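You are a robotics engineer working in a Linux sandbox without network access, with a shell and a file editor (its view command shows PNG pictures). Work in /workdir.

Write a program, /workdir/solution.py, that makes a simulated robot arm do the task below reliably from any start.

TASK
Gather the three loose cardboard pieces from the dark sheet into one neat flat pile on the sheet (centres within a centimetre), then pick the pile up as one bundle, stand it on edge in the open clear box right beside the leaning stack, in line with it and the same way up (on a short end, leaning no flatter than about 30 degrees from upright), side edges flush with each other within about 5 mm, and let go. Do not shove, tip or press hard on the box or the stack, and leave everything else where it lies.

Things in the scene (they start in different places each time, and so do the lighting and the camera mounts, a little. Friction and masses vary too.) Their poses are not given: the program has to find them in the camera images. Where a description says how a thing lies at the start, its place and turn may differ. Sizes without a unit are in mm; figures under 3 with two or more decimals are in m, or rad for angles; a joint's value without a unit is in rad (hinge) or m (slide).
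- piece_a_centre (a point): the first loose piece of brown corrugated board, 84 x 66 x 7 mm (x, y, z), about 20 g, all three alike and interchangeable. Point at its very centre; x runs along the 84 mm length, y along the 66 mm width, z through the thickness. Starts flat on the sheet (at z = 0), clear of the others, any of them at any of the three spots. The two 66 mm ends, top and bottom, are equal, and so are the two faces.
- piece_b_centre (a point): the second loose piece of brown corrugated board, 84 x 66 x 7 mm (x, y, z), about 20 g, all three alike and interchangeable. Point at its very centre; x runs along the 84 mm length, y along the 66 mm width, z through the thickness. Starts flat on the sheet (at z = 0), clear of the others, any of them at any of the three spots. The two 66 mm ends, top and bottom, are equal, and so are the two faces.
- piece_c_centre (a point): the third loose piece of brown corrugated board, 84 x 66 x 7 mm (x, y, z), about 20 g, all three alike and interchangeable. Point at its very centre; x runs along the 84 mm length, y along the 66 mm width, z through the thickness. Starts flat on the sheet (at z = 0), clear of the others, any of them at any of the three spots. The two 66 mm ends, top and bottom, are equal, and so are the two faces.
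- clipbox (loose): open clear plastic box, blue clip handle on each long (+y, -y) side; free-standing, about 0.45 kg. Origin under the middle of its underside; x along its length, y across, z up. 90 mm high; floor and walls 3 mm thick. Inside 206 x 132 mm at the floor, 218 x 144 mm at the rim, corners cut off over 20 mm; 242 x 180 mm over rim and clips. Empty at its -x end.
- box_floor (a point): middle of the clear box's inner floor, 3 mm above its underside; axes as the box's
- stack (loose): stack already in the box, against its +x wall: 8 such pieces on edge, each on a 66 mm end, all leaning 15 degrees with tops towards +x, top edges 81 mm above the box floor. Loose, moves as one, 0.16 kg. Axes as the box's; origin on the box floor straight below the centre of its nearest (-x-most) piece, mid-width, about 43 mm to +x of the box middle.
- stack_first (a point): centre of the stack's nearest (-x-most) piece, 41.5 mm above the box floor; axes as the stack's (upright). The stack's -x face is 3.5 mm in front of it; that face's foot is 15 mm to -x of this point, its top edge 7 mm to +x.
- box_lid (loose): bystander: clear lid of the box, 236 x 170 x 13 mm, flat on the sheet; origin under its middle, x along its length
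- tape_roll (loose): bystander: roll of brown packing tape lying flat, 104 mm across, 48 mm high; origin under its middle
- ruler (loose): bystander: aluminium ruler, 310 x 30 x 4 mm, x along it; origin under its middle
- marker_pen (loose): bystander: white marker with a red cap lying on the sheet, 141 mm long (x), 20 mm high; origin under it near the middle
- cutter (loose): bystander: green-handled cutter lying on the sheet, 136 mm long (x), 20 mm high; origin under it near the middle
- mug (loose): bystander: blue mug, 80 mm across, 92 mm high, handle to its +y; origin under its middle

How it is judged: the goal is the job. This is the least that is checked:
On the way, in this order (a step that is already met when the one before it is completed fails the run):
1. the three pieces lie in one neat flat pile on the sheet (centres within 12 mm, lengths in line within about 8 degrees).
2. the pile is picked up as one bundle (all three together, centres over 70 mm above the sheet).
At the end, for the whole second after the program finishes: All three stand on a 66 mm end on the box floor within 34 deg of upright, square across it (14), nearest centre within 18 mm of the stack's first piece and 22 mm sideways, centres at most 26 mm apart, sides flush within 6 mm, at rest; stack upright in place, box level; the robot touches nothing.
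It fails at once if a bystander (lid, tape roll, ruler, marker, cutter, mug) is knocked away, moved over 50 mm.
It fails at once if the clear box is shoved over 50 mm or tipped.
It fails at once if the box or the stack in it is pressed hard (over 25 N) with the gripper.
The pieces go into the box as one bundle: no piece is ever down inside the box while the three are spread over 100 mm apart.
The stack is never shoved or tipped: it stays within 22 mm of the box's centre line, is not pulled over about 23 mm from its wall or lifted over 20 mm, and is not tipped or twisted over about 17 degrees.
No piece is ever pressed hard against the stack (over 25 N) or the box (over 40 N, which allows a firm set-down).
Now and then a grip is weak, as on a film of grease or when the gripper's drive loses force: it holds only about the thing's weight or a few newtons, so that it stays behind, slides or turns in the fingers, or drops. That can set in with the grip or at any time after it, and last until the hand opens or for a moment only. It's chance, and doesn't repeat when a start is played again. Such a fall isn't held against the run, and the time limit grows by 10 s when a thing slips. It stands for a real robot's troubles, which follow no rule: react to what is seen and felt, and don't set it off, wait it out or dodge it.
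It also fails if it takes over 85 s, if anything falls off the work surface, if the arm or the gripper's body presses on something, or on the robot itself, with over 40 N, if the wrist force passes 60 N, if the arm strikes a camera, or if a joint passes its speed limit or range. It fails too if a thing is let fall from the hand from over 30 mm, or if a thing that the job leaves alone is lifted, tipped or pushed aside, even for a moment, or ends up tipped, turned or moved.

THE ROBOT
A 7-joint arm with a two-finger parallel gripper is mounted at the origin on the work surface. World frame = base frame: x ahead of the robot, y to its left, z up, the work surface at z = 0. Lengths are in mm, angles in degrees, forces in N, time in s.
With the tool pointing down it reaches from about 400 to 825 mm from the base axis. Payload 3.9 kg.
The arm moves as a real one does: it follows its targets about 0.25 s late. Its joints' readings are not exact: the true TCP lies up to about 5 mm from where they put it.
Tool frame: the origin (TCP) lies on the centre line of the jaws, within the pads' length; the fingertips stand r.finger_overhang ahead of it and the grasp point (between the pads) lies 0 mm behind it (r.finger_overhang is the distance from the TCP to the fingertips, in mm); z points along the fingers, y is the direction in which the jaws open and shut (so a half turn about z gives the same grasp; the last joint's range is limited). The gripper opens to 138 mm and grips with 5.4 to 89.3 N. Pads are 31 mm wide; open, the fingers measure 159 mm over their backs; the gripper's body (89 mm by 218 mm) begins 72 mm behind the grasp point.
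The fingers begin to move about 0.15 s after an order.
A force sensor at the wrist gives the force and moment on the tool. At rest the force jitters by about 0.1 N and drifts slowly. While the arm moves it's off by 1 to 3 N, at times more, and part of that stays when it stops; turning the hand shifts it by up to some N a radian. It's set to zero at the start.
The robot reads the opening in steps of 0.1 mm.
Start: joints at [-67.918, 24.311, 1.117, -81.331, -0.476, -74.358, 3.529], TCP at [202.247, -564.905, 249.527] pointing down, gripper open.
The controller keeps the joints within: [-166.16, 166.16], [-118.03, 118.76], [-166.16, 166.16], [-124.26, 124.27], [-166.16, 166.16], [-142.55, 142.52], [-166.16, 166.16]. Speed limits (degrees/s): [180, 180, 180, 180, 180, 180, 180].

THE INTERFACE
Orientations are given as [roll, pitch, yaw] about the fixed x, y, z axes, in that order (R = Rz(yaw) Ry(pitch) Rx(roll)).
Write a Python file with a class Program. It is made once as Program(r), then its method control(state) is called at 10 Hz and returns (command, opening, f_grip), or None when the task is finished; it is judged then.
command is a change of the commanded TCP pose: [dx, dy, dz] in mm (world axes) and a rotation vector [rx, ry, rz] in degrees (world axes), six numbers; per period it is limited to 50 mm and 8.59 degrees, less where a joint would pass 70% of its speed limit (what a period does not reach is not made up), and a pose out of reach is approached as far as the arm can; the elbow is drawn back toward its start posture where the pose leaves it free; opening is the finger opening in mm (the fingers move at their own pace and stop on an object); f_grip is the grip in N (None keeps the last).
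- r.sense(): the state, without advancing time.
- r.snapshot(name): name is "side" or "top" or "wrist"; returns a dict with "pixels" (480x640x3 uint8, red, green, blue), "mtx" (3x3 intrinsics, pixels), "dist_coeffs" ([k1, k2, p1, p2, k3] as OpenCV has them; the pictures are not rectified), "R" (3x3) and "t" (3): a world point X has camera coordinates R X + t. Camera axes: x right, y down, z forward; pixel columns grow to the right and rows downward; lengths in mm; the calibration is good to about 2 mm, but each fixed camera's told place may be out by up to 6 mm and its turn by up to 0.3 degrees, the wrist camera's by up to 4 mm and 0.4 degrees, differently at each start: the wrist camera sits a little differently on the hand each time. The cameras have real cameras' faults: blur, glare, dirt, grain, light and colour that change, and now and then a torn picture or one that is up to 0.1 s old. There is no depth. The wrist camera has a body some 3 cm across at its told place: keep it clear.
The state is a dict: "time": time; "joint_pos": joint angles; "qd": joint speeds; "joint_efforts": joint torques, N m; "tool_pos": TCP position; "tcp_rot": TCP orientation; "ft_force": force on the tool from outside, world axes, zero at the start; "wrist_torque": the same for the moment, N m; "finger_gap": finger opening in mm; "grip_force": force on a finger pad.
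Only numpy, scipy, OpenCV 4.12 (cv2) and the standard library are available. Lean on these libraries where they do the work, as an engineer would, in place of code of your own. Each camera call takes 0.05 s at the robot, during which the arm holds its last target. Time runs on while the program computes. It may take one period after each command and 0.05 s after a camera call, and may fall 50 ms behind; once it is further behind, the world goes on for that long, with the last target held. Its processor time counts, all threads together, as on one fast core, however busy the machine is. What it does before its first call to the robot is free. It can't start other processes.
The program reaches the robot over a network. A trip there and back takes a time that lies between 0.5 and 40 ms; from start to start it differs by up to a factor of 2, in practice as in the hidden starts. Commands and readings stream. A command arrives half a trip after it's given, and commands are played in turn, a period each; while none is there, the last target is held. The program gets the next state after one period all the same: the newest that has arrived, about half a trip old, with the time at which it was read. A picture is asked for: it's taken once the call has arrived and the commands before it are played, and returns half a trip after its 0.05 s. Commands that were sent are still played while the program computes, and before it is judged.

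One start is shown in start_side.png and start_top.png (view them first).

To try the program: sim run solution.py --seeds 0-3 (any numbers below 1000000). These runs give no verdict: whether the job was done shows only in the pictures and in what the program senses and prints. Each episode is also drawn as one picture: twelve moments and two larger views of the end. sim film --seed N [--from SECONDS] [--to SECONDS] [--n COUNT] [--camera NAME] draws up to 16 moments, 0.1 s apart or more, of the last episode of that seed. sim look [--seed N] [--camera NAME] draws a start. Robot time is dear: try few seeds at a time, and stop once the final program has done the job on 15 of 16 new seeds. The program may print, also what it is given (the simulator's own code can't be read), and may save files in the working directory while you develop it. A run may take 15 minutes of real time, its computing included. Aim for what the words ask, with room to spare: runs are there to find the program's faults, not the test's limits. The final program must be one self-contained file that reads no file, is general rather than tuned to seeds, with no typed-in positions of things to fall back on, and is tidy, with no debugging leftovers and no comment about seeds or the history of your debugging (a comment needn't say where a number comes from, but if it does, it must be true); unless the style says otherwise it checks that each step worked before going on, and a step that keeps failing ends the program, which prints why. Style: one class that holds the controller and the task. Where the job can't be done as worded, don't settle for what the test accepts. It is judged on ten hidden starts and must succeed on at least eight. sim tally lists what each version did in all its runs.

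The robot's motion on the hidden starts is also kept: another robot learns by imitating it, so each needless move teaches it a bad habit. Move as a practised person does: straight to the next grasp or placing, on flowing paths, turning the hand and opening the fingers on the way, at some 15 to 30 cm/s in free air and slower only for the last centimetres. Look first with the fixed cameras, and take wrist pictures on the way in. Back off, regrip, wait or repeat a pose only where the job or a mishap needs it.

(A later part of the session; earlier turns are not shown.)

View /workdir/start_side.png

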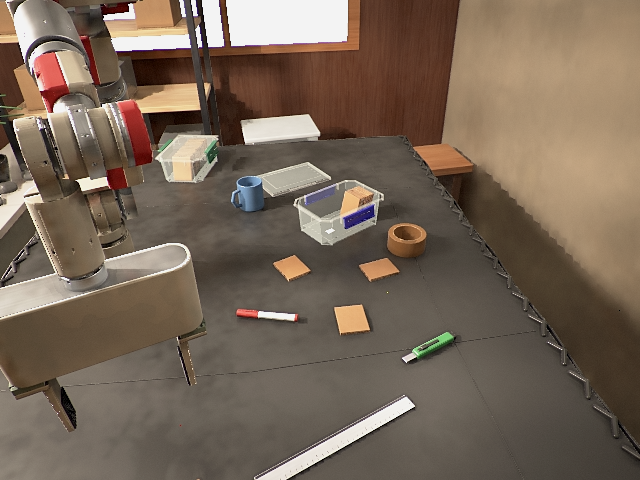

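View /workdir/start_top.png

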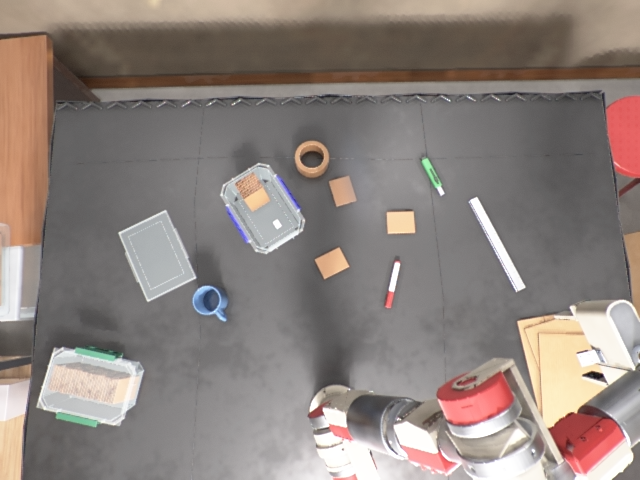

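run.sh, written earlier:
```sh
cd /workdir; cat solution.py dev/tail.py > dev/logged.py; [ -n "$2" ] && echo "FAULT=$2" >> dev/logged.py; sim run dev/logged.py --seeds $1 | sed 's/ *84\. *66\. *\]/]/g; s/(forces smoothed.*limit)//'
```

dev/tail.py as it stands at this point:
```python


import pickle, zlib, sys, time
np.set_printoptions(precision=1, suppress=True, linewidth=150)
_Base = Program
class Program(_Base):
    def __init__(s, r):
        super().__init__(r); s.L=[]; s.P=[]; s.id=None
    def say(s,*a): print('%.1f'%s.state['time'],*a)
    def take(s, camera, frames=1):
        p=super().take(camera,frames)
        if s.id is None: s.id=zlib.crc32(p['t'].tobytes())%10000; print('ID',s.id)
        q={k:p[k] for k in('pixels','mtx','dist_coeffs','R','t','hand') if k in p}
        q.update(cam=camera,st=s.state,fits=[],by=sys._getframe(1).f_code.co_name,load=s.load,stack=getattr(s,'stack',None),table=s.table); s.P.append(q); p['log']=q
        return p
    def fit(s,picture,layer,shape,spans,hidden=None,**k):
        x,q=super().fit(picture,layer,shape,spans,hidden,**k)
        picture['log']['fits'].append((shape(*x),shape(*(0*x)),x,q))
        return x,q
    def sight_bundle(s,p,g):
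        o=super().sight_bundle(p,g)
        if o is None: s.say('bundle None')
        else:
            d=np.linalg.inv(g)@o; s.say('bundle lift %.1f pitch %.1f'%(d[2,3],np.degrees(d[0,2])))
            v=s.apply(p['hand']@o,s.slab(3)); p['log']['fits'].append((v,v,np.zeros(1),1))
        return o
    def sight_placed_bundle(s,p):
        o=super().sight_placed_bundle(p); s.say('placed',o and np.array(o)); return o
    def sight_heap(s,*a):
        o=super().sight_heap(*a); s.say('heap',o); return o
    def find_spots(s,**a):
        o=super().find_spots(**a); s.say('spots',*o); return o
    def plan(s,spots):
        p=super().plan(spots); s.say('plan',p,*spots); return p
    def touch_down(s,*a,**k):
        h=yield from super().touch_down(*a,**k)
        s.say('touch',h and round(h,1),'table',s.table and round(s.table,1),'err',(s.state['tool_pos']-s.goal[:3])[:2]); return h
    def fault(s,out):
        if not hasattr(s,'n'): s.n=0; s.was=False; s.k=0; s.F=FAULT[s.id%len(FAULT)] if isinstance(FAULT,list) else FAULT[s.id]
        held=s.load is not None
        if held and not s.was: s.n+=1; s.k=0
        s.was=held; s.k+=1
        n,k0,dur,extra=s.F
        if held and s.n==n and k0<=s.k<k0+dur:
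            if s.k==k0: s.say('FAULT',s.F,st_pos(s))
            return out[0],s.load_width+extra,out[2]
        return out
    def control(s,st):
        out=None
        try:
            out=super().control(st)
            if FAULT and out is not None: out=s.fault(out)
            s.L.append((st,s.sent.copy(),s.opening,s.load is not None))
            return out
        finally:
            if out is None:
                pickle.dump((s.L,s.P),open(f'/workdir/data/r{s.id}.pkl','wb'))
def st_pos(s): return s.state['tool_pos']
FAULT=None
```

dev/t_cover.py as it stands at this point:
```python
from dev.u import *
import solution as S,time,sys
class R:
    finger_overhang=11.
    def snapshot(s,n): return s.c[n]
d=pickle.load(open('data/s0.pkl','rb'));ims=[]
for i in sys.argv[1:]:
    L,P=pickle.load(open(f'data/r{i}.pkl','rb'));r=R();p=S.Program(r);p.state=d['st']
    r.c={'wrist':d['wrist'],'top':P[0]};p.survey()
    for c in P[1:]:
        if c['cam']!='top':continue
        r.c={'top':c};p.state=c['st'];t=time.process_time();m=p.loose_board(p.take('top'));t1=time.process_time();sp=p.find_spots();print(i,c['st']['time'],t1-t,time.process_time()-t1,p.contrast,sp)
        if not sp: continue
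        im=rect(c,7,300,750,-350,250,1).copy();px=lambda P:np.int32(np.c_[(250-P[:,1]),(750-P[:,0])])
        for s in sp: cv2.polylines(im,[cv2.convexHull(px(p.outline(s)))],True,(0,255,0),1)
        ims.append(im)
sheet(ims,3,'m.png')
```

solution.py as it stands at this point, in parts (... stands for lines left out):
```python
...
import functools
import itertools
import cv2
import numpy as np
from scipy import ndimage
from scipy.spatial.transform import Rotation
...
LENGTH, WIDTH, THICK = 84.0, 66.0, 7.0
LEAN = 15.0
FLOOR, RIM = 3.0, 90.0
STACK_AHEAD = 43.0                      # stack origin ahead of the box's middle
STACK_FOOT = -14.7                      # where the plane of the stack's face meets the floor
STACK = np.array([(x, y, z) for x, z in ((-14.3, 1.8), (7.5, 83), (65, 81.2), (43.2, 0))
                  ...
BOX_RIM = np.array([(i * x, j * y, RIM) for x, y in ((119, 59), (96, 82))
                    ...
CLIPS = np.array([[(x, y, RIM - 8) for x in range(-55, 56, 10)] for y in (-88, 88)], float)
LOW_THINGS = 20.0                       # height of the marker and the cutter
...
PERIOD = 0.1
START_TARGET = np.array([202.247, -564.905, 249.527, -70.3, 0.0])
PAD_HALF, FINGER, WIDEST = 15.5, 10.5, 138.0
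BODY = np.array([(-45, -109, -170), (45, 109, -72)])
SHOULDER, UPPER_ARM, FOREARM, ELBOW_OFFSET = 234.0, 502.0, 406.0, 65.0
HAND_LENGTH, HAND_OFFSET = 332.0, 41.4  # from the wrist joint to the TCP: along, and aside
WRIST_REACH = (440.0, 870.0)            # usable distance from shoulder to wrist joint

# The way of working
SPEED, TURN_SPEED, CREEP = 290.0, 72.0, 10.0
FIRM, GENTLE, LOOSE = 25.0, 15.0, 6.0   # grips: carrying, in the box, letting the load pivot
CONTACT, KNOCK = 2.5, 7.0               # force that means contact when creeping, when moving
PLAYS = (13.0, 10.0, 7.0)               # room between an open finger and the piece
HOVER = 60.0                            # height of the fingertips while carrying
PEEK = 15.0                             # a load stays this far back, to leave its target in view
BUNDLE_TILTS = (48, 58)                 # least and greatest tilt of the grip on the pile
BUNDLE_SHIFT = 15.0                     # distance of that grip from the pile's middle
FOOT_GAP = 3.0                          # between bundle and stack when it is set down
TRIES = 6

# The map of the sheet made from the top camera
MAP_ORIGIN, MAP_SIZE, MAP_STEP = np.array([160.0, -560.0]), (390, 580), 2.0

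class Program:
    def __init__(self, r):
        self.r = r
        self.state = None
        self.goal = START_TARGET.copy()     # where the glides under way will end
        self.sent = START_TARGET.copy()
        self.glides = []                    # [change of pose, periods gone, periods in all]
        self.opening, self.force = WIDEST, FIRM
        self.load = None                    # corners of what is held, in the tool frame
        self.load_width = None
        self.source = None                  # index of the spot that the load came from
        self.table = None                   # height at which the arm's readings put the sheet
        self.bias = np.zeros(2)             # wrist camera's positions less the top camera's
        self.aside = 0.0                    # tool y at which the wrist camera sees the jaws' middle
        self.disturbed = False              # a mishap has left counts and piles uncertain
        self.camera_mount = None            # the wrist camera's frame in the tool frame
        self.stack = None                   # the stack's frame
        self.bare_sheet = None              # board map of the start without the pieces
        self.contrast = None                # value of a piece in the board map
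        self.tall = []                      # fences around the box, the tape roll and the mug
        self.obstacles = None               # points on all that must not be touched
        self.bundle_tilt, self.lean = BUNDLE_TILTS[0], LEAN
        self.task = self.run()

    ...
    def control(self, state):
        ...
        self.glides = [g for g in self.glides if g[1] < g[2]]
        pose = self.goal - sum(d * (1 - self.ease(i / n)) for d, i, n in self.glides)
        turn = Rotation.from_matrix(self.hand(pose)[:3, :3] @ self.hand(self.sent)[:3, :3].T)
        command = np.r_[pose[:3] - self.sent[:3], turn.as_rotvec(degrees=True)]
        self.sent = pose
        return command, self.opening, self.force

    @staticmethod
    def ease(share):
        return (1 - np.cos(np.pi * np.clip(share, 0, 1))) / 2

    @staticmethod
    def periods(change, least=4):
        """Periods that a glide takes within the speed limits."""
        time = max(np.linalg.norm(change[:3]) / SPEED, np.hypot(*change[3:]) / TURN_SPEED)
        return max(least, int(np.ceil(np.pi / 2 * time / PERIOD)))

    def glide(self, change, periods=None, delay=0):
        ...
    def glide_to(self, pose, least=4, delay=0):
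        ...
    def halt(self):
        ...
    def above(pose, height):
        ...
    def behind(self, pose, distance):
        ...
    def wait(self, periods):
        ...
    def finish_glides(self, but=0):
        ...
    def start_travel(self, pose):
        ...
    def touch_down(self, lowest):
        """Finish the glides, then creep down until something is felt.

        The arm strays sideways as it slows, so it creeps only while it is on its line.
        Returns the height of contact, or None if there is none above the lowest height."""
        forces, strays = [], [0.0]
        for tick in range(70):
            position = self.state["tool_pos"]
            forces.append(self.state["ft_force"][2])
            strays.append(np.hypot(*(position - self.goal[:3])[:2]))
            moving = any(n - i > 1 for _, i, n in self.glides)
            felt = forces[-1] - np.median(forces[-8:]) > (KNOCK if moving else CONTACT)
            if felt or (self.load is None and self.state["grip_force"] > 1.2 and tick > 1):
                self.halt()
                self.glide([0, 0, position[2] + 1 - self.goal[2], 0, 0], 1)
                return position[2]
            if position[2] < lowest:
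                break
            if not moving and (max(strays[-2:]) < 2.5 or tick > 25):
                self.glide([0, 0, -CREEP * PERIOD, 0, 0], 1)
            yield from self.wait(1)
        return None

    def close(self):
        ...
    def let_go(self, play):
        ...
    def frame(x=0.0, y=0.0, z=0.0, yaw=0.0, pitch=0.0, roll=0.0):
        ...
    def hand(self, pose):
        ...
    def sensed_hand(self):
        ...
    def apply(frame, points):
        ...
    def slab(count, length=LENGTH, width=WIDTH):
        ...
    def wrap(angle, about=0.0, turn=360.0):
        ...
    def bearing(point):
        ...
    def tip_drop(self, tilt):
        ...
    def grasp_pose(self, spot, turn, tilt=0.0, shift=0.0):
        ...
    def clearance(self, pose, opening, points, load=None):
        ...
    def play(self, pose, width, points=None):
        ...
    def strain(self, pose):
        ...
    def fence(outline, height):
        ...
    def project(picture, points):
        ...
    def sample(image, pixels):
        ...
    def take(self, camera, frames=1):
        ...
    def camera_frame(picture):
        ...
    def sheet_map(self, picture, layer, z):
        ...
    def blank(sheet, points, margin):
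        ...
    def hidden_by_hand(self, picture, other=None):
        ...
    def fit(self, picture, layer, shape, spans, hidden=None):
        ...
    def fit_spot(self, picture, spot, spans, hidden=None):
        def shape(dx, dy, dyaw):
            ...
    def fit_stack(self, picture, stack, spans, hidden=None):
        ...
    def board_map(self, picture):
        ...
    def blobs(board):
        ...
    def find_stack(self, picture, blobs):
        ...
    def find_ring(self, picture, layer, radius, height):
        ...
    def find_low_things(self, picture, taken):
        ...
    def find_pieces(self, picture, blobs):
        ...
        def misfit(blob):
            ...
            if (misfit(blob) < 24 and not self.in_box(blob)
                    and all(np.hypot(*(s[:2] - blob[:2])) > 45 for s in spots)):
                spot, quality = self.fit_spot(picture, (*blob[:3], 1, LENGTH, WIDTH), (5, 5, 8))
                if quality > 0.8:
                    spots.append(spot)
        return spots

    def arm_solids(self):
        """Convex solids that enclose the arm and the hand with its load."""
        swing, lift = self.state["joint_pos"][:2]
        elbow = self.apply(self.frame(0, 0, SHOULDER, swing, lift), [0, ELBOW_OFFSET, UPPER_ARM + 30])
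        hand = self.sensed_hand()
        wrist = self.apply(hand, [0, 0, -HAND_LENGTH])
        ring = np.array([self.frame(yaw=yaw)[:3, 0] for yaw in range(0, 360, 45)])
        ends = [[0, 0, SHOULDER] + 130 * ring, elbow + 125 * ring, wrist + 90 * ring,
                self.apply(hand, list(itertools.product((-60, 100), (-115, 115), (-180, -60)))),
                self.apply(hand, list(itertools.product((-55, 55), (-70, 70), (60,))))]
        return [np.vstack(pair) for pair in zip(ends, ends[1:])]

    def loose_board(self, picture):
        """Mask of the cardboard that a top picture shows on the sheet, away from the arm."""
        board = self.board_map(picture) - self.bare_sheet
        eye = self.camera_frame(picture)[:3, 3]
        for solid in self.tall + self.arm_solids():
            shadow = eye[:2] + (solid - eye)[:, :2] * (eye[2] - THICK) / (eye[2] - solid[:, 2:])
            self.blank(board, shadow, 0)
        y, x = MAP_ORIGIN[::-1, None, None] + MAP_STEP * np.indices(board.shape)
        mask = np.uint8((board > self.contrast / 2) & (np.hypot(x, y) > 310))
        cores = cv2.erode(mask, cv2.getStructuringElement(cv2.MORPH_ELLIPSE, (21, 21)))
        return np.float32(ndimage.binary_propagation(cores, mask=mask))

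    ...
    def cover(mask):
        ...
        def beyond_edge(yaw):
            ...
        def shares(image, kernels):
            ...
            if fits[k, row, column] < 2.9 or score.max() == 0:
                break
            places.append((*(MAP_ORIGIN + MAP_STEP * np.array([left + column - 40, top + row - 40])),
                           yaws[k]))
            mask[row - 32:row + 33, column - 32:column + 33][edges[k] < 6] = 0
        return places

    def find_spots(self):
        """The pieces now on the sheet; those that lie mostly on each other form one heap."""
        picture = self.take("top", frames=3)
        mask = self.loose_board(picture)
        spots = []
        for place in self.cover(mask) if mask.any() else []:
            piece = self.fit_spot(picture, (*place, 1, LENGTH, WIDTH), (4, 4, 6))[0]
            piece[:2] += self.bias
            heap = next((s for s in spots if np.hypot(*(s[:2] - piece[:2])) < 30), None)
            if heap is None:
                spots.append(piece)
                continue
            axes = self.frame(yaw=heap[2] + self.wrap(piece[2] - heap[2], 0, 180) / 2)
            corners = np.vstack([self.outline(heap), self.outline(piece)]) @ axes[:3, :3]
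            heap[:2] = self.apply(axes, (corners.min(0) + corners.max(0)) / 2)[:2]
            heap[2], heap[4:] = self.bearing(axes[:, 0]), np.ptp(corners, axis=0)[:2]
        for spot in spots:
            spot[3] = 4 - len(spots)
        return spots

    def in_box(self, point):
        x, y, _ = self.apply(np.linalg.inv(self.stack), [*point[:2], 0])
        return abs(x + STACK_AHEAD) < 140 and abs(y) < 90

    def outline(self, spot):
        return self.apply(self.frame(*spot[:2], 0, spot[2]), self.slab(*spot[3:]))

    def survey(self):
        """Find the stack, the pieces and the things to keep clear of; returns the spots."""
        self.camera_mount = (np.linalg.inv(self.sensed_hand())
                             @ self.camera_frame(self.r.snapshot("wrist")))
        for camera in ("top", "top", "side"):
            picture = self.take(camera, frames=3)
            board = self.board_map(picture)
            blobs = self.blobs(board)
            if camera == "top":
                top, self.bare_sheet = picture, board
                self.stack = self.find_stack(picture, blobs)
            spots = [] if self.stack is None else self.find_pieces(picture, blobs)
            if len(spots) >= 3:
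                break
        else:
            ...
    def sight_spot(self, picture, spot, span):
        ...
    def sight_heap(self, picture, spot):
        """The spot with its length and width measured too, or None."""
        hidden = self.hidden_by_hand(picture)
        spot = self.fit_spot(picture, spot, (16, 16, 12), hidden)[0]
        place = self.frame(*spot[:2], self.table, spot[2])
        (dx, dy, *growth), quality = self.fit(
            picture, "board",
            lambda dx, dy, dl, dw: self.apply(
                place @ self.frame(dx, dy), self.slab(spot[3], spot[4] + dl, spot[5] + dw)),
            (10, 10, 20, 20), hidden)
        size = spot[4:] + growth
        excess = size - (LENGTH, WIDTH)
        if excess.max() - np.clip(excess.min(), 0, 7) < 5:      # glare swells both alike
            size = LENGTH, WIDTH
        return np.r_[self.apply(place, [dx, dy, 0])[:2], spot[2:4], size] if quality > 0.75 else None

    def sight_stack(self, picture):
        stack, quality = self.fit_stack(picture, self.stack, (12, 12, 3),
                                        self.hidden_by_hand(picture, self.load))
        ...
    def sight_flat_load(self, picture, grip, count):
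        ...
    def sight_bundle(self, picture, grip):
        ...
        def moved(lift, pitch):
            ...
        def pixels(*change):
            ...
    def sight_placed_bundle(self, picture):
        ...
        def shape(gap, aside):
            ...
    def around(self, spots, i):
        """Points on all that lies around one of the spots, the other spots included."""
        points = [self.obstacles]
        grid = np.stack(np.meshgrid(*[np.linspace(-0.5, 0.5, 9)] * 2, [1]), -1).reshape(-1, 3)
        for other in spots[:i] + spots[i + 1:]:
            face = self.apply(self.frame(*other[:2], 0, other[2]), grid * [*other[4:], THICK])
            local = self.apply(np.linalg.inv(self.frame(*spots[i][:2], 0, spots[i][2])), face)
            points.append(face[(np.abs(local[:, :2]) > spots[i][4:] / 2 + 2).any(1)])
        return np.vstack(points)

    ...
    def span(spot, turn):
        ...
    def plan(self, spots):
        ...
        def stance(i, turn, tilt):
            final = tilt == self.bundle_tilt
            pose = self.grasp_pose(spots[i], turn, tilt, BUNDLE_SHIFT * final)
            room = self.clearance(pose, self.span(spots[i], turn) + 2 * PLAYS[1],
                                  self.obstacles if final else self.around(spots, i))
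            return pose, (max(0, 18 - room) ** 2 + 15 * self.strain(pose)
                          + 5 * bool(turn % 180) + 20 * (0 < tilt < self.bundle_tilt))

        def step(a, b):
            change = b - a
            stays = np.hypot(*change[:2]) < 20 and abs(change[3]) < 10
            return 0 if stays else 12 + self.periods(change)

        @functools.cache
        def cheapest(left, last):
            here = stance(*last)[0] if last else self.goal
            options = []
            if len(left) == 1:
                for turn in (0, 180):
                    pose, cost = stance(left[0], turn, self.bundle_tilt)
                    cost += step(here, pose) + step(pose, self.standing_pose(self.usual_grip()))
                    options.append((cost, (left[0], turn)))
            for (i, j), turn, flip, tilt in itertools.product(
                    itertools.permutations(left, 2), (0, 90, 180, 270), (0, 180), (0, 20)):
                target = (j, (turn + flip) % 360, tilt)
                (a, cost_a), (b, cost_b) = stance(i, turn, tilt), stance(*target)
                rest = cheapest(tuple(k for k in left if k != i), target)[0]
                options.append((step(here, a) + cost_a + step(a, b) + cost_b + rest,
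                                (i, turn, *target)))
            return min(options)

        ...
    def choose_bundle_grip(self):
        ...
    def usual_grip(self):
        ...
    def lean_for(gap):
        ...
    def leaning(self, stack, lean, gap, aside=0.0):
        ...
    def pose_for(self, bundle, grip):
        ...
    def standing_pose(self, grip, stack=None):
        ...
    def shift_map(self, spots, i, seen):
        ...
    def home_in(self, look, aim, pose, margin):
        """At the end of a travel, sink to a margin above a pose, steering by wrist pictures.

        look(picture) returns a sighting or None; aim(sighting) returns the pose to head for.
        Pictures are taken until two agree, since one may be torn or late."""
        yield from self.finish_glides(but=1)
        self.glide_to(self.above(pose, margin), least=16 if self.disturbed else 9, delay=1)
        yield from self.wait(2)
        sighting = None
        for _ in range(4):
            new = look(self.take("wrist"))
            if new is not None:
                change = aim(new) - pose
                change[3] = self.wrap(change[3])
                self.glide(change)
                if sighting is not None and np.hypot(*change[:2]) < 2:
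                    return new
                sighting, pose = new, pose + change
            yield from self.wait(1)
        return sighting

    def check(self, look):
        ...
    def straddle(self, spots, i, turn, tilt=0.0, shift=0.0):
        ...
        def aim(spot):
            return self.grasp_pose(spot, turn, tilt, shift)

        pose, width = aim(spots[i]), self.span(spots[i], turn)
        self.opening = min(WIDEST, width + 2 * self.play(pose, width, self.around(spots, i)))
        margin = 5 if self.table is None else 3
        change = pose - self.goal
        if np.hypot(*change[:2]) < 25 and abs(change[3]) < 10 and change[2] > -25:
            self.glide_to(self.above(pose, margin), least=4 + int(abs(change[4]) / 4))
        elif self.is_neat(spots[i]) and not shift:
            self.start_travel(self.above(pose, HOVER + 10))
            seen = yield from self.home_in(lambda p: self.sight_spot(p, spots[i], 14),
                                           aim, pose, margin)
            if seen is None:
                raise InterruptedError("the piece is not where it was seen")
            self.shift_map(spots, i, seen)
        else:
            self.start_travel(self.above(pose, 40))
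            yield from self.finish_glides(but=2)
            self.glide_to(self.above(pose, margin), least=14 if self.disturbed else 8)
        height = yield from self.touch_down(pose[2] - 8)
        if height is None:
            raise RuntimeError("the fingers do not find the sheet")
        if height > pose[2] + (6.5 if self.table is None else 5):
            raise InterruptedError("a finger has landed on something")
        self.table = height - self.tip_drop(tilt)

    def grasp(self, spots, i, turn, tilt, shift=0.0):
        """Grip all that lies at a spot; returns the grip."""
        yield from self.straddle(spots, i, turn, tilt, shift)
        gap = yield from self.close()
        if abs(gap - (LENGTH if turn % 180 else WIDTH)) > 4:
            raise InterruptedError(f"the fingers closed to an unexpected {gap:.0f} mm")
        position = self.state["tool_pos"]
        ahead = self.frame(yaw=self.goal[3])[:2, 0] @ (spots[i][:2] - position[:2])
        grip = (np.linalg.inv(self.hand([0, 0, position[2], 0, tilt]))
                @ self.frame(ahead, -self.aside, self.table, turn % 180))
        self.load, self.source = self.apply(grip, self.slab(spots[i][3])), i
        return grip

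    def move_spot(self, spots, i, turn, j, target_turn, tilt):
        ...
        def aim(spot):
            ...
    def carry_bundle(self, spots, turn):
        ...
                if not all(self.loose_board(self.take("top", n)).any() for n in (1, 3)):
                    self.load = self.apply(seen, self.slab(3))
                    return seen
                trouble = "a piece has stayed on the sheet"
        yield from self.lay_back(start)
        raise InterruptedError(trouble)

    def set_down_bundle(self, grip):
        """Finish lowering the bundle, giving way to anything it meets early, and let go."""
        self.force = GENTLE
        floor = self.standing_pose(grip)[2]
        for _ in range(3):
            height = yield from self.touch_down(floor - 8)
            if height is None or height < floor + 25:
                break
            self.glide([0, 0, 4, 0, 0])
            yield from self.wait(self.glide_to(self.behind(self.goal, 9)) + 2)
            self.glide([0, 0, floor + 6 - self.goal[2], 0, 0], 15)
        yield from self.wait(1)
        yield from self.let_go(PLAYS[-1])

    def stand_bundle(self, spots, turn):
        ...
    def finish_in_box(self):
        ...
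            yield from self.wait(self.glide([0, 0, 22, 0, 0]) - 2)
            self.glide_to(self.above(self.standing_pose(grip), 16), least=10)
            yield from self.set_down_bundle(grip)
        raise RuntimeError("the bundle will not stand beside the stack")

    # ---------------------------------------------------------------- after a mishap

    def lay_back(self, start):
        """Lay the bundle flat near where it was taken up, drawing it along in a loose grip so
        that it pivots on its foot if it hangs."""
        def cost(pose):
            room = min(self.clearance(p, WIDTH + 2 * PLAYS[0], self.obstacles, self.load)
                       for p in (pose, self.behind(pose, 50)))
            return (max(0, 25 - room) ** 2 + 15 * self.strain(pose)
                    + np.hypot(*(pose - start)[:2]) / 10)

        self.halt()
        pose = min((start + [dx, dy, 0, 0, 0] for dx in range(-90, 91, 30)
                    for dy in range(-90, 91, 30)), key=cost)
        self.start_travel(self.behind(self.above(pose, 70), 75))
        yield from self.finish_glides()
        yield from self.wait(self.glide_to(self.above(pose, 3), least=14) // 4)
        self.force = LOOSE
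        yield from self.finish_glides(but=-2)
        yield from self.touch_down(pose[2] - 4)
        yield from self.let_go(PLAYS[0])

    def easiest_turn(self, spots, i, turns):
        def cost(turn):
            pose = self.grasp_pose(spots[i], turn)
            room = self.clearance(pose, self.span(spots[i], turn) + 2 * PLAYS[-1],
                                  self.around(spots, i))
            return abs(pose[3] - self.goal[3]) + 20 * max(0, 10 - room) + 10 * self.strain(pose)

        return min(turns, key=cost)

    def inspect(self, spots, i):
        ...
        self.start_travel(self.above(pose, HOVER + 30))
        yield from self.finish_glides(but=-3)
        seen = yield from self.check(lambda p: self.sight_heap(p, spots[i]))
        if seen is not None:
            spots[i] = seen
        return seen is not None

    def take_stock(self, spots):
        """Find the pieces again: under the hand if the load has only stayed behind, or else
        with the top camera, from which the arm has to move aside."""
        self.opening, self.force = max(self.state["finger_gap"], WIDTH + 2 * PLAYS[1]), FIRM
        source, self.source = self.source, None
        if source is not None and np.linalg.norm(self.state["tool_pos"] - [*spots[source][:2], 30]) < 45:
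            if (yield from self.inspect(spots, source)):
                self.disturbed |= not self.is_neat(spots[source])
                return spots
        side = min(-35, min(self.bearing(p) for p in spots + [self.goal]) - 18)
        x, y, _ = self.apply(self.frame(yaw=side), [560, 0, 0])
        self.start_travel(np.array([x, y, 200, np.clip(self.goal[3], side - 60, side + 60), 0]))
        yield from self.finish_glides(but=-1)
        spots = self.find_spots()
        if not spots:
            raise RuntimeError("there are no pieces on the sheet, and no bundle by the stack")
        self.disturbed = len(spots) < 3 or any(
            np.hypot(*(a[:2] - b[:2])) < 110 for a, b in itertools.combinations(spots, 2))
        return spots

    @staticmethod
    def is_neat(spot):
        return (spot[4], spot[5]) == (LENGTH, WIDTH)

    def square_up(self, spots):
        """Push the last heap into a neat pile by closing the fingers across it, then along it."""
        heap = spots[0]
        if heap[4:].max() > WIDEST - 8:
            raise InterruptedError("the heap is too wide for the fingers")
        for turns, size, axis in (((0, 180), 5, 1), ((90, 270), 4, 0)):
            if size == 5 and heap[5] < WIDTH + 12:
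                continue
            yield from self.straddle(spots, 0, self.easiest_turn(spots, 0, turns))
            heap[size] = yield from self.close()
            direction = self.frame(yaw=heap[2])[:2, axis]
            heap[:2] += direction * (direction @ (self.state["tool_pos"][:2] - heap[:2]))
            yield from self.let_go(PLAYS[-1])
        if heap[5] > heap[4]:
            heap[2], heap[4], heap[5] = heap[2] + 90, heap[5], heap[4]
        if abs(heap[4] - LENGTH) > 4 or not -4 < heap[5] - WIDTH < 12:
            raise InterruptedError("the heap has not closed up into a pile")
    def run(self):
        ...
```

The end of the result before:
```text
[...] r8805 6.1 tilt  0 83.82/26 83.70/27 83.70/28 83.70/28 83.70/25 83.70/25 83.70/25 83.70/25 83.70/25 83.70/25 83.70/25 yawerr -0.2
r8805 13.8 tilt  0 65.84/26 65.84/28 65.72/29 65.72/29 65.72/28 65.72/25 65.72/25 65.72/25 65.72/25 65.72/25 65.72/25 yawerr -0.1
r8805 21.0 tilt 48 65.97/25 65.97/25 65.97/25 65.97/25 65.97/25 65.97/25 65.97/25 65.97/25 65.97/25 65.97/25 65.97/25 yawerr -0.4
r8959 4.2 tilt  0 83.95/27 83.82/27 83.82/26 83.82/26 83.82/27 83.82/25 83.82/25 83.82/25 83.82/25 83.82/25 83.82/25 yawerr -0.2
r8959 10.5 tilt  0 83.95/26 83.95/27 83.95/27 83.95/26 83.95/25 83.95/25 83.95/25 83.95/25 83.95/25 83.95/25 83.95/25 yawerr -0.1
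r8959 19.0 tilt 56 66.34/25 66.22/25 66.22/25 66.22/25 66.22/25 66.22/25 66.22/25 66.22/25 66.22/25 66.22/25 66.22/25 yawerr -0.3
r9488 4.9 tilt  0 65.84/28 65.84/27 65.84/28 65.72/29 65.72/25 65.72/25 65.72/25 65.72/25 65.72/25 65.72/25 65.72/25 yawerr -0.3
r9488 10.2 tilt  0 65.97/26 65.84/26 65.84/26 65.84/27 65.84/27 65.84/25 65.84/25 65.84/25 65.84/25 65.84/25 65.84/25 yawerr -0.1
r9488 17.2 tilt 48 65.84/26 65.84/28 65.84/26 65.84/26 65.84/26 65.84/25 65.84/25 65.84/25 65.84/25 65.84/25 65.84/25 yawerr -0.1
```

```bash
cd /workdir; python3 - <<'E'
s=open('solution.py').read()
def rep(a,b):
    global s
    assert s.count(a)>=1,a
    s=s.replace(a,b)
def between(a,b,new):
    global s
    i=s.index(a);j=s.index(b,i) if b else len(s);s=s[:i]+new+s[j:]
rep("FIRM, GENTLE, LOOSE = 25.0, 15.0, 6.0   # grips: carrying, in the box, letting the load pivot",
    "FIRM, LOOSE = 60.0, 6.0                 # grips: for carrying, for letting the load pivot")
rep("        self.force = GENTLE\n","")
rep("BUNDLE_SHIFT = 15.0","BUNDLE_SHIFT = 14.0")
rep("        self.source = None                  # index of the spot that the load came from\n","        self.source = None                  # the spot that the load came from\n")
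# perception after a mishap
rep("def loose_board(self, picture):","def loose_board(self, picture, faint=False):")
rep('''        mask = np.uint8((board > self.contrast / 2) & (np.hypot(x, y) > 310))
''','''        board[np.hypot(x, y) < 310] = 0
        strongest = cv2.erode(board, np.ones((15, 15), np.uint8)).max()
        level = np.clip(strongest, 0.06, self.contrast) if faint else self.contrast
        mask = np.uint8(board > level / 2)
''')
rep('''away from the arm."""
        board = self.board_map''','''away from the arm.

        If some has to be there, the faint option allows for glare."""
        board = self.board_map''')
between("    def find_spots","    def in_box",'''    def find_spots(self):
        """The pieces now on the sheet; those that lie mostly on each other form one heap."""
        picture = self.take("top", frames=3)
        mask = self.loose_board(picture, faint=True)
        spots = []
        for place in self.cover(mask) if mask.any() else []:
            piece = self.fit_spot(picture, (*place, 1, LENGTH, WIDTH), (4, 4, 6))[0]
            for heap in spots:
                turn = self.wrap(piece[2] - heap[2], 0, 180)
                if np.hypot(*(heap[:2] - piece[:2])) < (32 if abs(turn) < 30 else 15):
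                    axes = self.frame(yaw=heap[2] + (turn / 2 if abs(turn) < 30 else 0))
                    corners = np.vstack([self.outline(heap), self.outline(piece)]) @ axes[:3, :3]
                    heap[:2] = self.apply(axes, (corners.min(0) + corners.max(0)) / 2)[:2]
                    heap[2], heap[4:] = self.bearing(axes[:, 0]), np.ptp(corners, axis=0)[:2]
                    break
            else:
                spots.append(piece)
        self.buried = self.find_buried(picture, spots)
        for spot in spots:
            spot[:2] += self.bias
            spot[3] = 4 - len(spots)
        return spots

    def find_buried(self, picture, spots):
        """Indices of the spots that lie under another: their edge does not show across it."""
        slope = np.hypot(*np.gradient(self.sheet_map(picture, "bright", 2 * THICK)))
        slope = cv2.dilate(slope, np.ones((3, 3), np.uint8))

        def showing(a, b):
            points = self.fence(self.outline(a), THICK)
            points = points[self.outside(b, points) < -4, :2]
            return self.sample(slope, [(points - MAP_ORIGIN) / MAP_STEP]).mean() if len(points) else 0

        return [i for (i, a), (_, b) in itertools.permutations(enumerate(spots), 2)
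                if 0 < showing(a, b) < showing(b, a)]

''')
rep('''    def arm_solids''','''    def outside(self, spot, points):
        """How far points lie outside a spot's outline; negative inside it."""
        local = self.apply(np.linalg.inv(self.frame(*spot[:2], 0, spot[2])), points)
        return (np.abs(local[:, :2]) - spot[4:] / 2).max(1)

    def arm_solids''')
rep("        self.tall = []  ","        self.buried = []                    # indices of spots that lie under others\n        self.tall = []  ")
rep('''            local = self.apply(np.linalg.inv(self.frame(*spots[i][:2], 0, spots[i][2])), face)
            points.append(face[(np.abs(local[:, :2]) > spots[i][4:] / 2 + 2).any(1)])
''','''            points.append(face[self.outside(spots[i], face) > 2])
''')
rep('''        size = spot[4:] + growth
        excess''','''        size = spot[4:] + growth
        place = place @ self.frame(dx, dy)
        inner, outer = (
            self.sample(picture["brown"], self.project(picture, self.apply(
                place, self.fence(self.slab(1, *(size + rim)), THICK)))[None])
            for rim in (-20, 30))
        if quality < 0.75 or (outer > (np.median(inner) + np.median(outer)) / 2 + 0.03).mean() > 0.1:
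            return None
        excess''')
rep("np.r_[self.apply(place, [dx, dy, 0])[:2], spot[2:4], size] if quality > 0.75 else None","np.r_[place[:2, 3], spot[2:4], size]")
rep('"""The spot with its length and width measured too, or None."""','"""The spot with its length and width measured too; None unless it lies by itself."""')
between("    def plan(","        def step(a, b)",'''    def stance(self, spots, i, turn, tilt):
        """The pose astride a spot, and a penalty for lack of room or reach there."""
        final = tilt == self.bundle_tilt
        pose = self.grasp_pose(spots[i], turn, tilt, BUNDLE_SHIFT * final)
        room = self.clearance(pose, self.span(spots[i], turn) + 2 * PLAYS[1],
                              self.obstacles if final else self.around(spots, i))
        return pose, (max(0, 18 - room) ** 2 + 15 * self.strain(pose)
                      + 5 * bool(turn % 180) + 20 * (0 < tilt < self.bundle_tilt))

    def free_place(self, spots):
        """An empty spot near the hand with room for a pile and for the tilted hand."""
        taken = np.vstack([self.obstacles] + [self.fence(self.outline(s), 21) for s in spots])
        room = self.apply(np.linalg.inv(self.hand([BUNDLE_SHIFT, 0, 20, 0, self.bundle_tilt])),
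                          self.slab(3, LENGTH + 90, WIDTH + 50))

        def cost(place):
            pose = self.grasp_pose(place, 0, self.bundle_tilt, BUNDLE_SHIFT)
            return (max(0, 25 - self.clearance(pose, WIDEST, taken, room)) ** 2
                    + 15 * self.strain(pose) + np.hypot(*(pose - self.goal)[:2]) / 10)

        return min((np.r_[self.frame(yaw=bearing)[:2, 0] * radius, bearing, 0, LENGTH, WIDTH]
                    for radius in (460, 500, 540, 580) for bearing in range(-45, 16, 5)), key=cost)

    def plan(self, spots, first_moves=None):
        """The first step of the quickest clear way to gather the spots and grip the pile:
        (source, its turn, target, its turn, tilt), or (pile, turn) when one spot is left.
        The choice of the first step can be limited to some (source, target) pairs."""
        stance = functools.cache(functools.partial(self.stance, spots))

''')
rep('''            for (i, j), turn, flip, tilt in itertools.product(
                    itertools.permutations(left, 2), (0, 90''','''            moves = first_moves if first_moves and not last else itertools.permutations(left, 2)
            for (i, j), turn, flip, tilt in itertools.product(
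                    moves, (0, 90''')
rep("least=16 if self.disturbed else 9, delay=1)","least=13 if self.disturbed else 9, delay=1)")
rep("least=14 if self.disturbed else 8)","least=11 if self.disturbed else 8)")
between("    def grasp(","    def set_down_bundle",'''    def pick_up(self, spots, i, turn, tilt, shift, destination):
        """Grip all that lies at a spot and set off for destination(grip); returns the grip.

        If the grip is felt to give way as the hand starts to rise, it grips afresh."""
        for _ in range(3):
            yield from self.straddle(spots, i, turn, tilt, shift)
            gap = yield from self.close()
            if abs(gap - (LENGTH if turn % 180 else WIDTH)) > 4:
                yield from self.let_go(PLAYS[-1])
                raise InterruptedError(f"the fingers closed to an unexpected {gap:.0f} mm")
            position, start = self.state["tool_pos"], self.goal
            ahead = self.frame(yaw=start[3])[:2, 0] @ (spots[i][:2] - position[:2])
            grip = (np.linalg.inv(self.hand([0, 0, position[2], 0, tilt]))
                    @ self.frame(ahead, -self.aside, self.table, turn % 180))
            self.load, self.source = self.apply(grip, self.slab(spots[i][3])), i
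            self.start_travel(destination(grip))
            for _ in range(3):
                if self.state["grip_force"] < FIRM / 3:
                    break
                yield from self.wait(1)
            else:
                return grip
            print("The grip has given way; gripping again.")
            self.halt()
            self.glide(self.above(start, 3) - self.goal, 1)
            yield from self.let_go(PLAYS[-1])
        raise RuntimeError("the grip keeps giving way")

    def move_spot(self, spots, i, turn, j, target_turn, tilt):
        """Lay what lies at one spot on another."""
        def aim(spot, grip):
            pose = self.grasp_pose(spot, target_turn, tilt)
            pose[:2] += spot[:2] - (self.hand(pose) @ grip)[:2, 3]
            return pose

        grip = yield from self.pick_up(
            spots, i, turn, tilt, 0, lambda g: self.behind(self.above(aim(spots[j], g), HOVER), PEEK))
        yield from self.wait(3)
        seen = yield from self.check(lambda p: self.sight_flat_load(p, grip, spots[i][3]))
        if seen is not None:
            grip, self.aside = seen, seen[1, 3]
            self.load = self.apply(grip, self.slab(spots[i][3]))
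        pose, rest = aim(spots[j], grip), spots[j][3] * THICK
        seen = yield from self.home_in(lambda p: self.sight_spot(p, spots[j], 9) if rest else None,
                                       lambda spot: aim(spot, grip), pose, rest + 3)
        if seen is not None:
            self.shift_map(spots, j, seen)
        height = yield from self.touch_down(pose[2] - 4)
        yield from self.wait(1)
        yield from self.let_go(self.play(pose, self.load_width))
        least, most = (min(rest, THICK), 3 * THICK) if self.disturbed else (rest, rest)
        if height is None or not least - 4.5 < height - pose[2] < most + 4.5:
            raise InterruptedError("the load did not come down flat on its target")
        spots[j][3] = min(3, spots[i][3] + spots[j][3])
        spots[j][4:] = np.maximum(spots[i][4:], spots[j][4:])
        del spots[i]

    def carry_bundle(self, spots, turn):
        """Pick up the pile and bring it over the box; returns the grip."""
        grip = yield from self.pick_up(
            spots, 0, turn, self.bundle_tilt, BUNDLE_SHIFT,
            lambda g: self.behind(self.above(self.standing_pose(g), RIM + 15), 18))
        yield from self.wait(4)
        trouble = "the bundle has shifted in the fingers"
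        if (yield from self.check(lambda p: self.sight_bundle(p, grip))) is not None:
            yield from self.finish_glides(but=4)
            seen = yield from self.check(lambda p: self.sight_bundle(p, grip))
            if seen is not None:
                yield from self.finish_glides(but=1)
                if not all(self.loose_board(self.take("top", n)).any() for n in (1, 3)):
                    self.load = self.apply(seen, self.slab(3))
                    return seen
                trouble = "a piece has stayed on the sheet"
        yield from self.lay_back(spots)
        raise InterruptedError(trouble)

''')
between("    def lay_back","    def easiest_turn",'''    def lay_back(self, spots):
        """Lay the bundle flat, clear of where pieces may have fallen, drawing it along in a loose
        grip so that it pivots on its foot if it hangs."""
        self.halt()
        below = np.r_[self.state["tool_pos"][:2], 0, 1, LENGTH, LENGTH]
        place = self.free_place(spots + [below])
        pose = self.above(self.grasp_pose(place, 0, self.bundle_tilt, BUNDLE_SHIFT), 2)
        spots.append(place)
        self.start_travel(self.behind(self.above(pose, 70), 75))
        yield from self.finish_glides()
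        yield from self.wait(self.glide_to(pose, least=14) // 3)
        self.force = LOOSE
        yield from self.finish_glides(but=-3)
        yield from self.let_go(PLAYS[0])

''')
between("    def take_stock","    @staticmethod\n    def is_neat",'''    def take_stock(self, spots):
        """Find the pieces again: under the hand if the load has only stayed behind, or else
        with the top camera, from which the arm has to move aside."""
        self.opening, self.force = max(self.opening, self.load_width + 2 * PLAYS[1]), FIRM
        self.opening = min(self.opening, WIDEST)
        source, self.source = self.source, None
        if (source is not None
                and np.linalg.norm(self.state["tool_pos"] - [*spots[source][:2], 30]) < 45
                and (yield from self.inspect(spots, source))):
            self.disturbed |= not self.is_neat(spots[source])
            return
        side = min(-35, min(self.bearing(p) for p in spots + [self.goal]) - 18)
        x, y, _ = self.apply(self.frame(yaw=side), [560, 0, 0])
        self.start_travel(np.array([x, y, 200, np.clip(self.goal[3], side - 90, side + 90), 0]))
        yield from self.finish_glides(but=-1)
        spots[:] = self.find_spots()
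        if not spots:
            raise RuntimeError("there are no pieces on the sheet, and no bundle by the stack")
        self.disturbed = len(spots) < 3 or bool(self.tangled(spots))

    def tangled(self, spots):
        """Indices of the spots that overlap or touch another."""
        return sorted({i for (i, a), (_, b) in itertools.permutations(enumerate(spots), 2)
                       if self.outside(b, self.fence(self.outline(a), THICK)).min() < 3})

    def untangle(self, spots):
        """Take the uppermost of some overlapping pieces away from the rest, and look again."""
        tangled = self.tangled(spots)
        if len(tangled) == len(spots):
            spots.append(self.free_place(spots))
        targets = [j for j in range(len(spots)) if j not in tangled]
        sources = [i for i in tangled if i not in self.buried] or tangled
        yield from self.move_spot(spots, *self.plan(spots, list(itertools.product(sources, targets))))
        yield from self.take_stock(spots)

''')
rep("        self.load_width = None\n","        self.load_width = WIDTH\n")
rep('''        self.opening, self.force = max(self.opening, self.load_width + 2 * PLAYS[1]), FIRM
        self.opening = min(self.opening, WIDEST)
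''','''        self.opening = np.clip(self.load_width + 2 * PLAYS[1], self.opening, WIDEST)
        self.force = FIRM
''')
between("    def run(",None,'''    # ---------------------------------------------------------------- the whole job

    def gather(self, spots):
        """Make one neat pile where the tilted hand can get at it."""
        for _ in range(3):
            if self.disturbed and self.tangled(spots):
                yield from self.untangle(spots)
        while len(spots) > 1:
            yield from self.move_spot(spots, *self.plan(spots))
        if min(self.stance(spots, 0, turn, self.bundle_tilt)[1] for turn in (0, 180)) > NO_ROOM:
            spots.append(self.free_place(spots))
            yield from self.move_spot(spots, *self.plan(spots, [(0, 1)]))
        if self.disturbed:
            if not (yield from self.inspect(spots, 0)):
                yield from self.take_stock(spots)
                if len(spots) > 1:
                    raise InterruptedError("the pieces are not all together")
                spots[0][4:] = np.minimum(spots[0][4:] + 12, WIDEST - 10)
            if not self.is_neat(spots[0]):
                yield from self.square_up(spots)
            self.disturbed = False

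    def run(self):
        spots = self.survey()
        self.choose_bundle_grip()
        for _ in range(TRIES):
            try:
                yield from self.gather(spots)
                yield from self.stand_bundle(spots, self.plan(spots)[1])
            except InterruptedError as mishap:
                print(f"Mishap: {mishap}.")
                self.halt()
            if self.in_box(self.goal) and (yield from self.finish_in_box()):
                print("The bundle stands beside the stack.")
                return
            yield from self.take_stock(spots)
        raise RuntimeError(f"the job has gone wrong {TRIES} times")
''')
rep("TRIES = 6","NO_ROOM = 170.0                         # penalty beyond which a grasp is not tried\nTRIES = 6")
rep("                if self.state[\"grip_force\"] < FIRM / 3:\n                    break\n                yield from self.wait(1)\n",
    "                yield from self.wait(1)\n                if self.state[\"grip_force\"] < FIRM / 3:\n                    break\n")
open('solution.py','w').write(s)
t=open('dev/tail.py').read()
t=t.replace("def plan(s,spots):\n        p=super().plan(spots); s.say('plan',p,*spots)","def plan(s,spots,*a):\n        p=super().plan(spots,*a); s.say('plan',p,*spots)").replace("s.say('spots',*o)","s.say('spots',*o,'buried',s.buried)")
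open('dev/tail.py','w').write(t)
E
sed -i 's/p.contrast,sp)/p.buried,*sp)/' dev/t_cover.py; OMP_NUM_THREADS=1 python3 -m dev.t_cover 1861 9488 3169 4593 5877;  bash dev/run.sh 0,3,8,11 "{1861:(3,9,3,4),9488:(3,12,3,4),4593:(3,5,3,0.5),3169:(2,9,3,4)}"
```

```text
1861 13.3 0.01823918999999996 0.24258373000000005 [] [546.06 -93.05 147.9    2.    84.    66.  ] [459.26 -64.82 139.5    2.    84.    66.  ]
1861 29.7583 0.01700259100000001 0.020284464000000058 []
9488 22.1583 0.015785567999999972 0.24739496599999988 [2, 2] [459.41 147.44  53.92   1.    84.    66.  ] [523.97  93.71   4.42   1.    84.    66.  ] [491.65  96.3   91.72   1.    84.    66.  ]
9488 29.95 0.015493677000000039 0.16275518899999986 [] [440.71 170.1   42.52   3.    84.    66.  ]
9488 38.825 0.015954258999999915 0.1632330500000001 [] [440.71 170.1   42.9    3.    84.    66.  ]
9488 46.4917 0.015822797 0.16263120900000017 [] [440.71 170.1   42.52   3.    84.    66.  ]
9488 54.25 0.01655162900000029 0.16393175999999965 [] [440.52 170.47  42.23   3.    84.    66.  ]
9488 62.1167 0.015281746999999957 0.16139260500000008 [] [440.71 170.1   40.95   3.    84.    66.  ]
3169 13.2083 0.015877468000000228 0.21696872899999997 [] [ 525.7  -101.9    89.85    2.     84.     66.  ] [453.3  -78.07  72.97   2.    84.    66.  ]
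3169 34.3 0.01623589900000022 0.21013464199999987 [] [ 572.48 -103.13   94.2     2.     84.     66.  ] [ 499.9  -110.4    92.85    2.     84.     66.  ]
3169 65.3583 0.016134117000000003 0.19892123900000014 [] [ 599.54 -107.08   96.97    3.     87.55   67.41]
3169 79.1917 0.01574311900000014 0.01820738300000002 []
4593 26.45 0.01411359400000034 0.22567464300000006 [0, 1, 1] [702.26 133.28 156.68   1.    84.    66.  ] [713.65  76.35   5.4    1.    84.    66.  ] [746.9   97.44  65.85   1.    84.    66.  ]
5877 25.2667 0.014284255000000634 0.018180166999999692 []
5877 40.4417 0.014538925000000091 0.01867560200000007 []
seed 0: ran (61.58 s, 1.32 s of it while the program computed)
  peaks : {'wrist_N': 18.61, 'joint_speed': 0.5}
  printed:
    ID 1861
    0.0 plan (0, 180, 2, 180, 0) [ 465.7 -244.   155.6    1.] [459.2 -66.2 139.9   1.] [ 626.1 -113.8  152.6    1.]
    4.5 touch 11.6 table None err [-0.1  0.1]
    The grip has given way; gripping again.
    6.3 touch 11.5 table 0.6 err [ 0.4 -0.2]
    10.1 touch 18.6 table 0.5 err [1.  0.1]
    10.5 plan (1, 180, 0, 180, 0) [452.5 -63.8 139.9   1.] [ 619.4 -111.5  153.5    2.]
    12.1 touch 11.7 table 0.5 err [ 1.6 -0.1]
    13.5 FAULT (3, 9, 3, 4) [573.6 -93.6  73.2]
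    Mishap: the load has left the fingers.
    15.9 spots [519.  -86.6 133.5   2.   98.5  72. ] [452.5 -62.6 139.6   2.] buried [1]
    15.9 plan (0, 180, 2, 0, 0) [519.  -86.6 133.5   2.   98.5  72. ] [452.5 -62.6 139.6   2.] [ 525.7 -245.1  -25.     0.]
    18.9 touch 17.7 table 0.7 err [-0. -0.]
    Mishap: a finger has landed on something.
    21.1 spots [451.8 -63.3 139.6   2.] [519.2 -86.8 133.5   2.   99.   72. ] buried [0]
    21.1 plan (1, 180, 2, 0, 0) [451.8 -63.3 139.6   2.] [519.2 -86.8 133.5   2.   99.   72. ] [ 525.7 -245.1  -25.     0.]
    24.4 touch 17.7 table 0.7 err [0.2 0.8]
    Mishap: a finger has landed on something.
    26.5 spots [451.5 -62.2 139.3   2.] [519.3 -87.  133.5   2.   99.4  71.9] buried [0]
    26.5 plan (1, 180, 2, 0, 0) [451.5 -62.2 139.3   2.] [519.3 -87.  133.5   2.   99.4  71.9] [ 525.7 -245.1  -25.     0.]
    30.4 touch 11.5 table 0.7 err [0.1 0.1]
    34.1 touch 11.6 table 0.5 err [ 0.3 -0.1]
    35.8 spots [447.5 -59.4 132.4   2.] [ 520.1 -243.4  158.3    2.   111.2   70.2] buried []
    35.8 plan (1, 180, 0, 180, 0) [447.5 -59.4 132.4   2.] [ 520.1 -243.4  158.3    2.   111.2   70.2]
    39.0 touch 11.6 table 0.5 err [ 0.1 -0. ]
    43.5 touch 18.4 table 0.6 err [ 0.2 -0. ]
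    45.1 heap [442.7 -54.2 133.5   3.  101.2  70.2]
    48.6 touch 11.4 table 0.6 err [ 0. -0.]
    49.4 plan (0, 180) [443.4 -55.  133.5   3.   83.8  70.2]
    53.4 touch 18.2 table 0.4 err [0.4 0.4]
    54.6 bundle lift 5.0 pitch -0.0
    56.2 bundle lift 4.6 pitch -1.5
    59.0 touch 62.9 table -0.7 err [0.3 0.1]
    60.2 placed [ 3.2 -0.1]
    The bundle stands beside the stack.
seed 3: ran (63.13 s, 0.86 s of it while the program computed)
  peaks : {'wrist_N': 22.09, 'joint_speed': 0.44}
  printed:
    ID 9488
    0.0 plan (0, 180, 2, 180, 0) [ 423.5 -239.8   88.     1.] [481.6 -69.4 181.3   1.] [ 622.2 -101.8  103.5    1.]
    4.4 touch 11.4 table None err [ 0.2 -0.1]
    8.4 touch 18.6 table 0.4 err [ 0.1 -0.9]
    8.8 plan (1, 180, 0, 180, 0) [481.6 -61.4 181.3   1.] [622.3 -93.8 102.9   2.]
    9.7 touch 11.6 table 0.4 err [ 0.5 -0.1]
    14.3 touch 18.5 table 0.6 err [0. 0.]
    14.7 plan (0, 180) [481.7 -63.2 181.2   3.]
    16.9 touch 18.4 table 0.6 err [0.4 0.3]
    18.1 bundle lift 2.6 pitch 0.5
    18.6 FAULT (3, 12, 3, 4) [506.4  14.9 184.2]
    Mishap: the load has left the fingers.
    22.4 spots [522.4 101.6   4.8   2.] [473.6 109.5 151.3   2.] buried [0]
    22.4 plan (1, 180, 2, 0, 20) [522.4 101.6   4.8   2.] [473.6 109.5 151.3   2.] [ 467.7 -270.   -30.     0.]
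    27.2 touch 15.4 table -0.5 err [ 0.1 -0. ]
    32.1 touch 15.6 table -0.3 err [-0.1 -0.2]
    33.8 spots [ 472.5 -274.3  149.8    2.] [511.8 101.9   6.    2.  104.9  70.2] buried []
    33.8 plan (0, 180, 1, 0, 0) [ 472.5 -274.3  149.8    2.] [511.8 101.9   6.    2.  104.9  70.2]
    37.5 touch 11.6 table -0.3 err [0.1 0. ]
    42.5 touch 25.5 table 0.6 err [0.1 0. ]
    44.1 heap [510.4 106.1   8.3   3.  103.4  83.7]
    46.3 touch 11.5 table 0.6 err [0.1 0. ]
    50.7 touch 11.6 table 0.5 err [-0.9 -0.3]
    51.5 plan (0, 0) [509.3 104.1   8.3   3.   83.8  65.8]
    55.4 touch 18.4 table 0.6 err [-0.1 -0. ]
    The grip has given way; gripping again.
    56.5 touch 18.5 table -0.5 err [-2.8  5.7]
    57.7 bundle lift 2.7 pitch -2.5
    58.5 bundle lift 4.1 pitch -0.5
    60.6 touch 64.1 table -0.4 err [ 0.2 -1.7]
    61.8 placed [ 4.2 -2.8]
    The bundle stands beside the stack.
seed 8: ran (59.55 s, 1.07 s of it while the program computed)
  peaks : {'wrist_N': 57.87, 'joint_speed': 0.5}
  printed:
    ID 3169
    0.0 plan (0, 180, 1, 180, 0) [ 481.3 -255.2  160.6    1.] [ 596.2 -155.6  122.5    1.] [455.6 -78.2  74.1   1.]
    4.7 touch 11.5 table None err [-0.2  0.1]
    8.1 touch 18.6 table 0.5 err [ 0.3 -0.1]
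    8.4 plan (0, 180, 1, 180, 0) [ 596.4 -147.2  122.4    2.] [455.9 -69.8  74.1   1.]
    9.4 touch 11.6 table 0.5 err [0.3 0. ]
    10.8 FAULT (2, 9, 3, 4) [ 561.4 -122.5   72.2]
    Mishap: the load has left the fingers.
    13.2 spots [525.5 -94.7  89.8   2.] [453.1 -68.5  74.    2.] buried []
    13.2 plan (1, 270, 2, 90, 0) [525.5 -94.7  89.8   2.] [453.1 -68.5  74.    2.] [ 413.7 -347.1  -40.     0.]
    17.6 touch 11.5 table 0.6 err [0. 0.]
    22.2 touch 11.6 table 0.5 err [-0.8  0.4]
    23.9 spots [ 410.1 -342.7  139.7    1.] [519.9 -97.6  90.6   1.] [587.8 -94.   89.    1.] buried []
    23.9 plan (2, 270, 0, 270, 0) [ 410.1 -342.7  139.7    1.] [519.9 -97.6  90.6   1.] [587.8 -94.   89.    1.]
    29.0 touch 11.6 table 0.5 err [0.2 0. ]
    33.7 touch 18.4 table 0.6 err [ 0.  -0.1]
    35.4 spots [523.  -96.4  86.    2.] [ 410.9 -343.7  139.1    2.] buried []
    35.4 plan (1, 180, 0, 180, 0) [523.  -96.4  86.    2.] [ 410.9 -343.7  139.1    2.]
    39.5 touch 11.5 table 0.6 err [ 0.1 -0. ]
    44.7 touch 18.5 table 0.5 err [ 0.1 -0.1]
    46.3 heap [523.4 -99.   86.5   3.]
    46.3 plan (0, 180) [523.4 -99.   86.5   3.]
    48.8 touch 18.4 table 0.5 err [ 1.1 -0.5]
    The grip has given way; gripping again.
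    50.8 touch 18.3 table -0.5 err [ 0.6 -0.6]
    52.0 bundle lift 4.6 pitch 2.5
    54.0 bundle lift 2.5 pitch -1.0
    57.0 touch 61.5 table -0.6 err [0.8 0.3]
    58.2 placed [2.5 0.5]
    The bundle stands beside the stack.
seed 11: ran (47.03 s, 0.4 s of it while the program computed)
  peaks : {'wrist_N': 10.76, 'joint_speed': 0.39}
  printed:
    ID 4593
    0.0 plan (1, 180, 0, 180, 0) [ 414.  -288.8  179.2    1.] [ 533.6 -252.6  100.3    1.] [ 384.7 -154.4   21.8    1.]
    4.6 touch 11.6 table None err [ 0.1 -0.1]
    9.1 touch 18.5 table 0.6 err [ 0.2 -0. ]
    9.5 plan (0, 180, 1, 0, 20) [ 419.8 -288.3  180.1    2.] [ 390.5 -153.9   21.8    1.]
    11.3 touch 15.5 table 0.6 err [-1.  -1.4]
    15.1 touch 22.5 table -0.1 err [-0.  -0.1]
    15.5 plan (0, 0) [ 389.6 -156.4   22.5    3.]
    17.6 touch 18.5 table -0.1 err [0.1 0.4]
    18.5 FAULT (3, 5, 3, 0.5) [ 404.  -149.7   31.7]
    18.8 bundle lift -4.4 pitch -2.0
    19.6 bundle None
    19.8 bundle None
    Mishap: the bundle has shifted in the fingers.
    25.8 spots [ 445.1 -318.6  143.4    2.] [ 399.5 -132.9   31.8    2.] buried []
    25.8 plan (0, 180, 1, 0, 20) [ 445.1 -318.6  143.4    2.] [ 399.5 -132.9   31.8    2.]
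    29.4 touch 15.5 table -0.5 err [0.2 0.2]
    34.0 touch 29.4 table -0.1 err [ 0.1 -0.1]
    35.5 heap [ 399.2 -129.    29.9    3.]
    35.5 plan (0, 0) [ 399.2 -129.    29.9    3.]
    38.1 touch 18.4 table -0.1 err [ 0.2 -0.4]
    The grip has given way; gripping again.
    40.0 touch 18.4 table -0.6 err [ 0.7 -0.2]
    41.2 bundle lift -0.6 pitch -7.0
    42.0 bundle lift 5.4 pitch 0.5
    44.5 touch 60.8 table -0.6 err [0.1 0.3]
    45.7 placed [10.6 -0.4]
    The bundle stands beside the stack.
seed 0 drawn, picture: /workdir/pics/film_62_0.png
seed 3 drawn, picture: /workdir/pics/film_62_3.png
seed 8 drawn, picture: /workdir/pics/film_62_8.png
seed 11 drawn, picture: /workdir/pics/film_62_11.png
4 run
```

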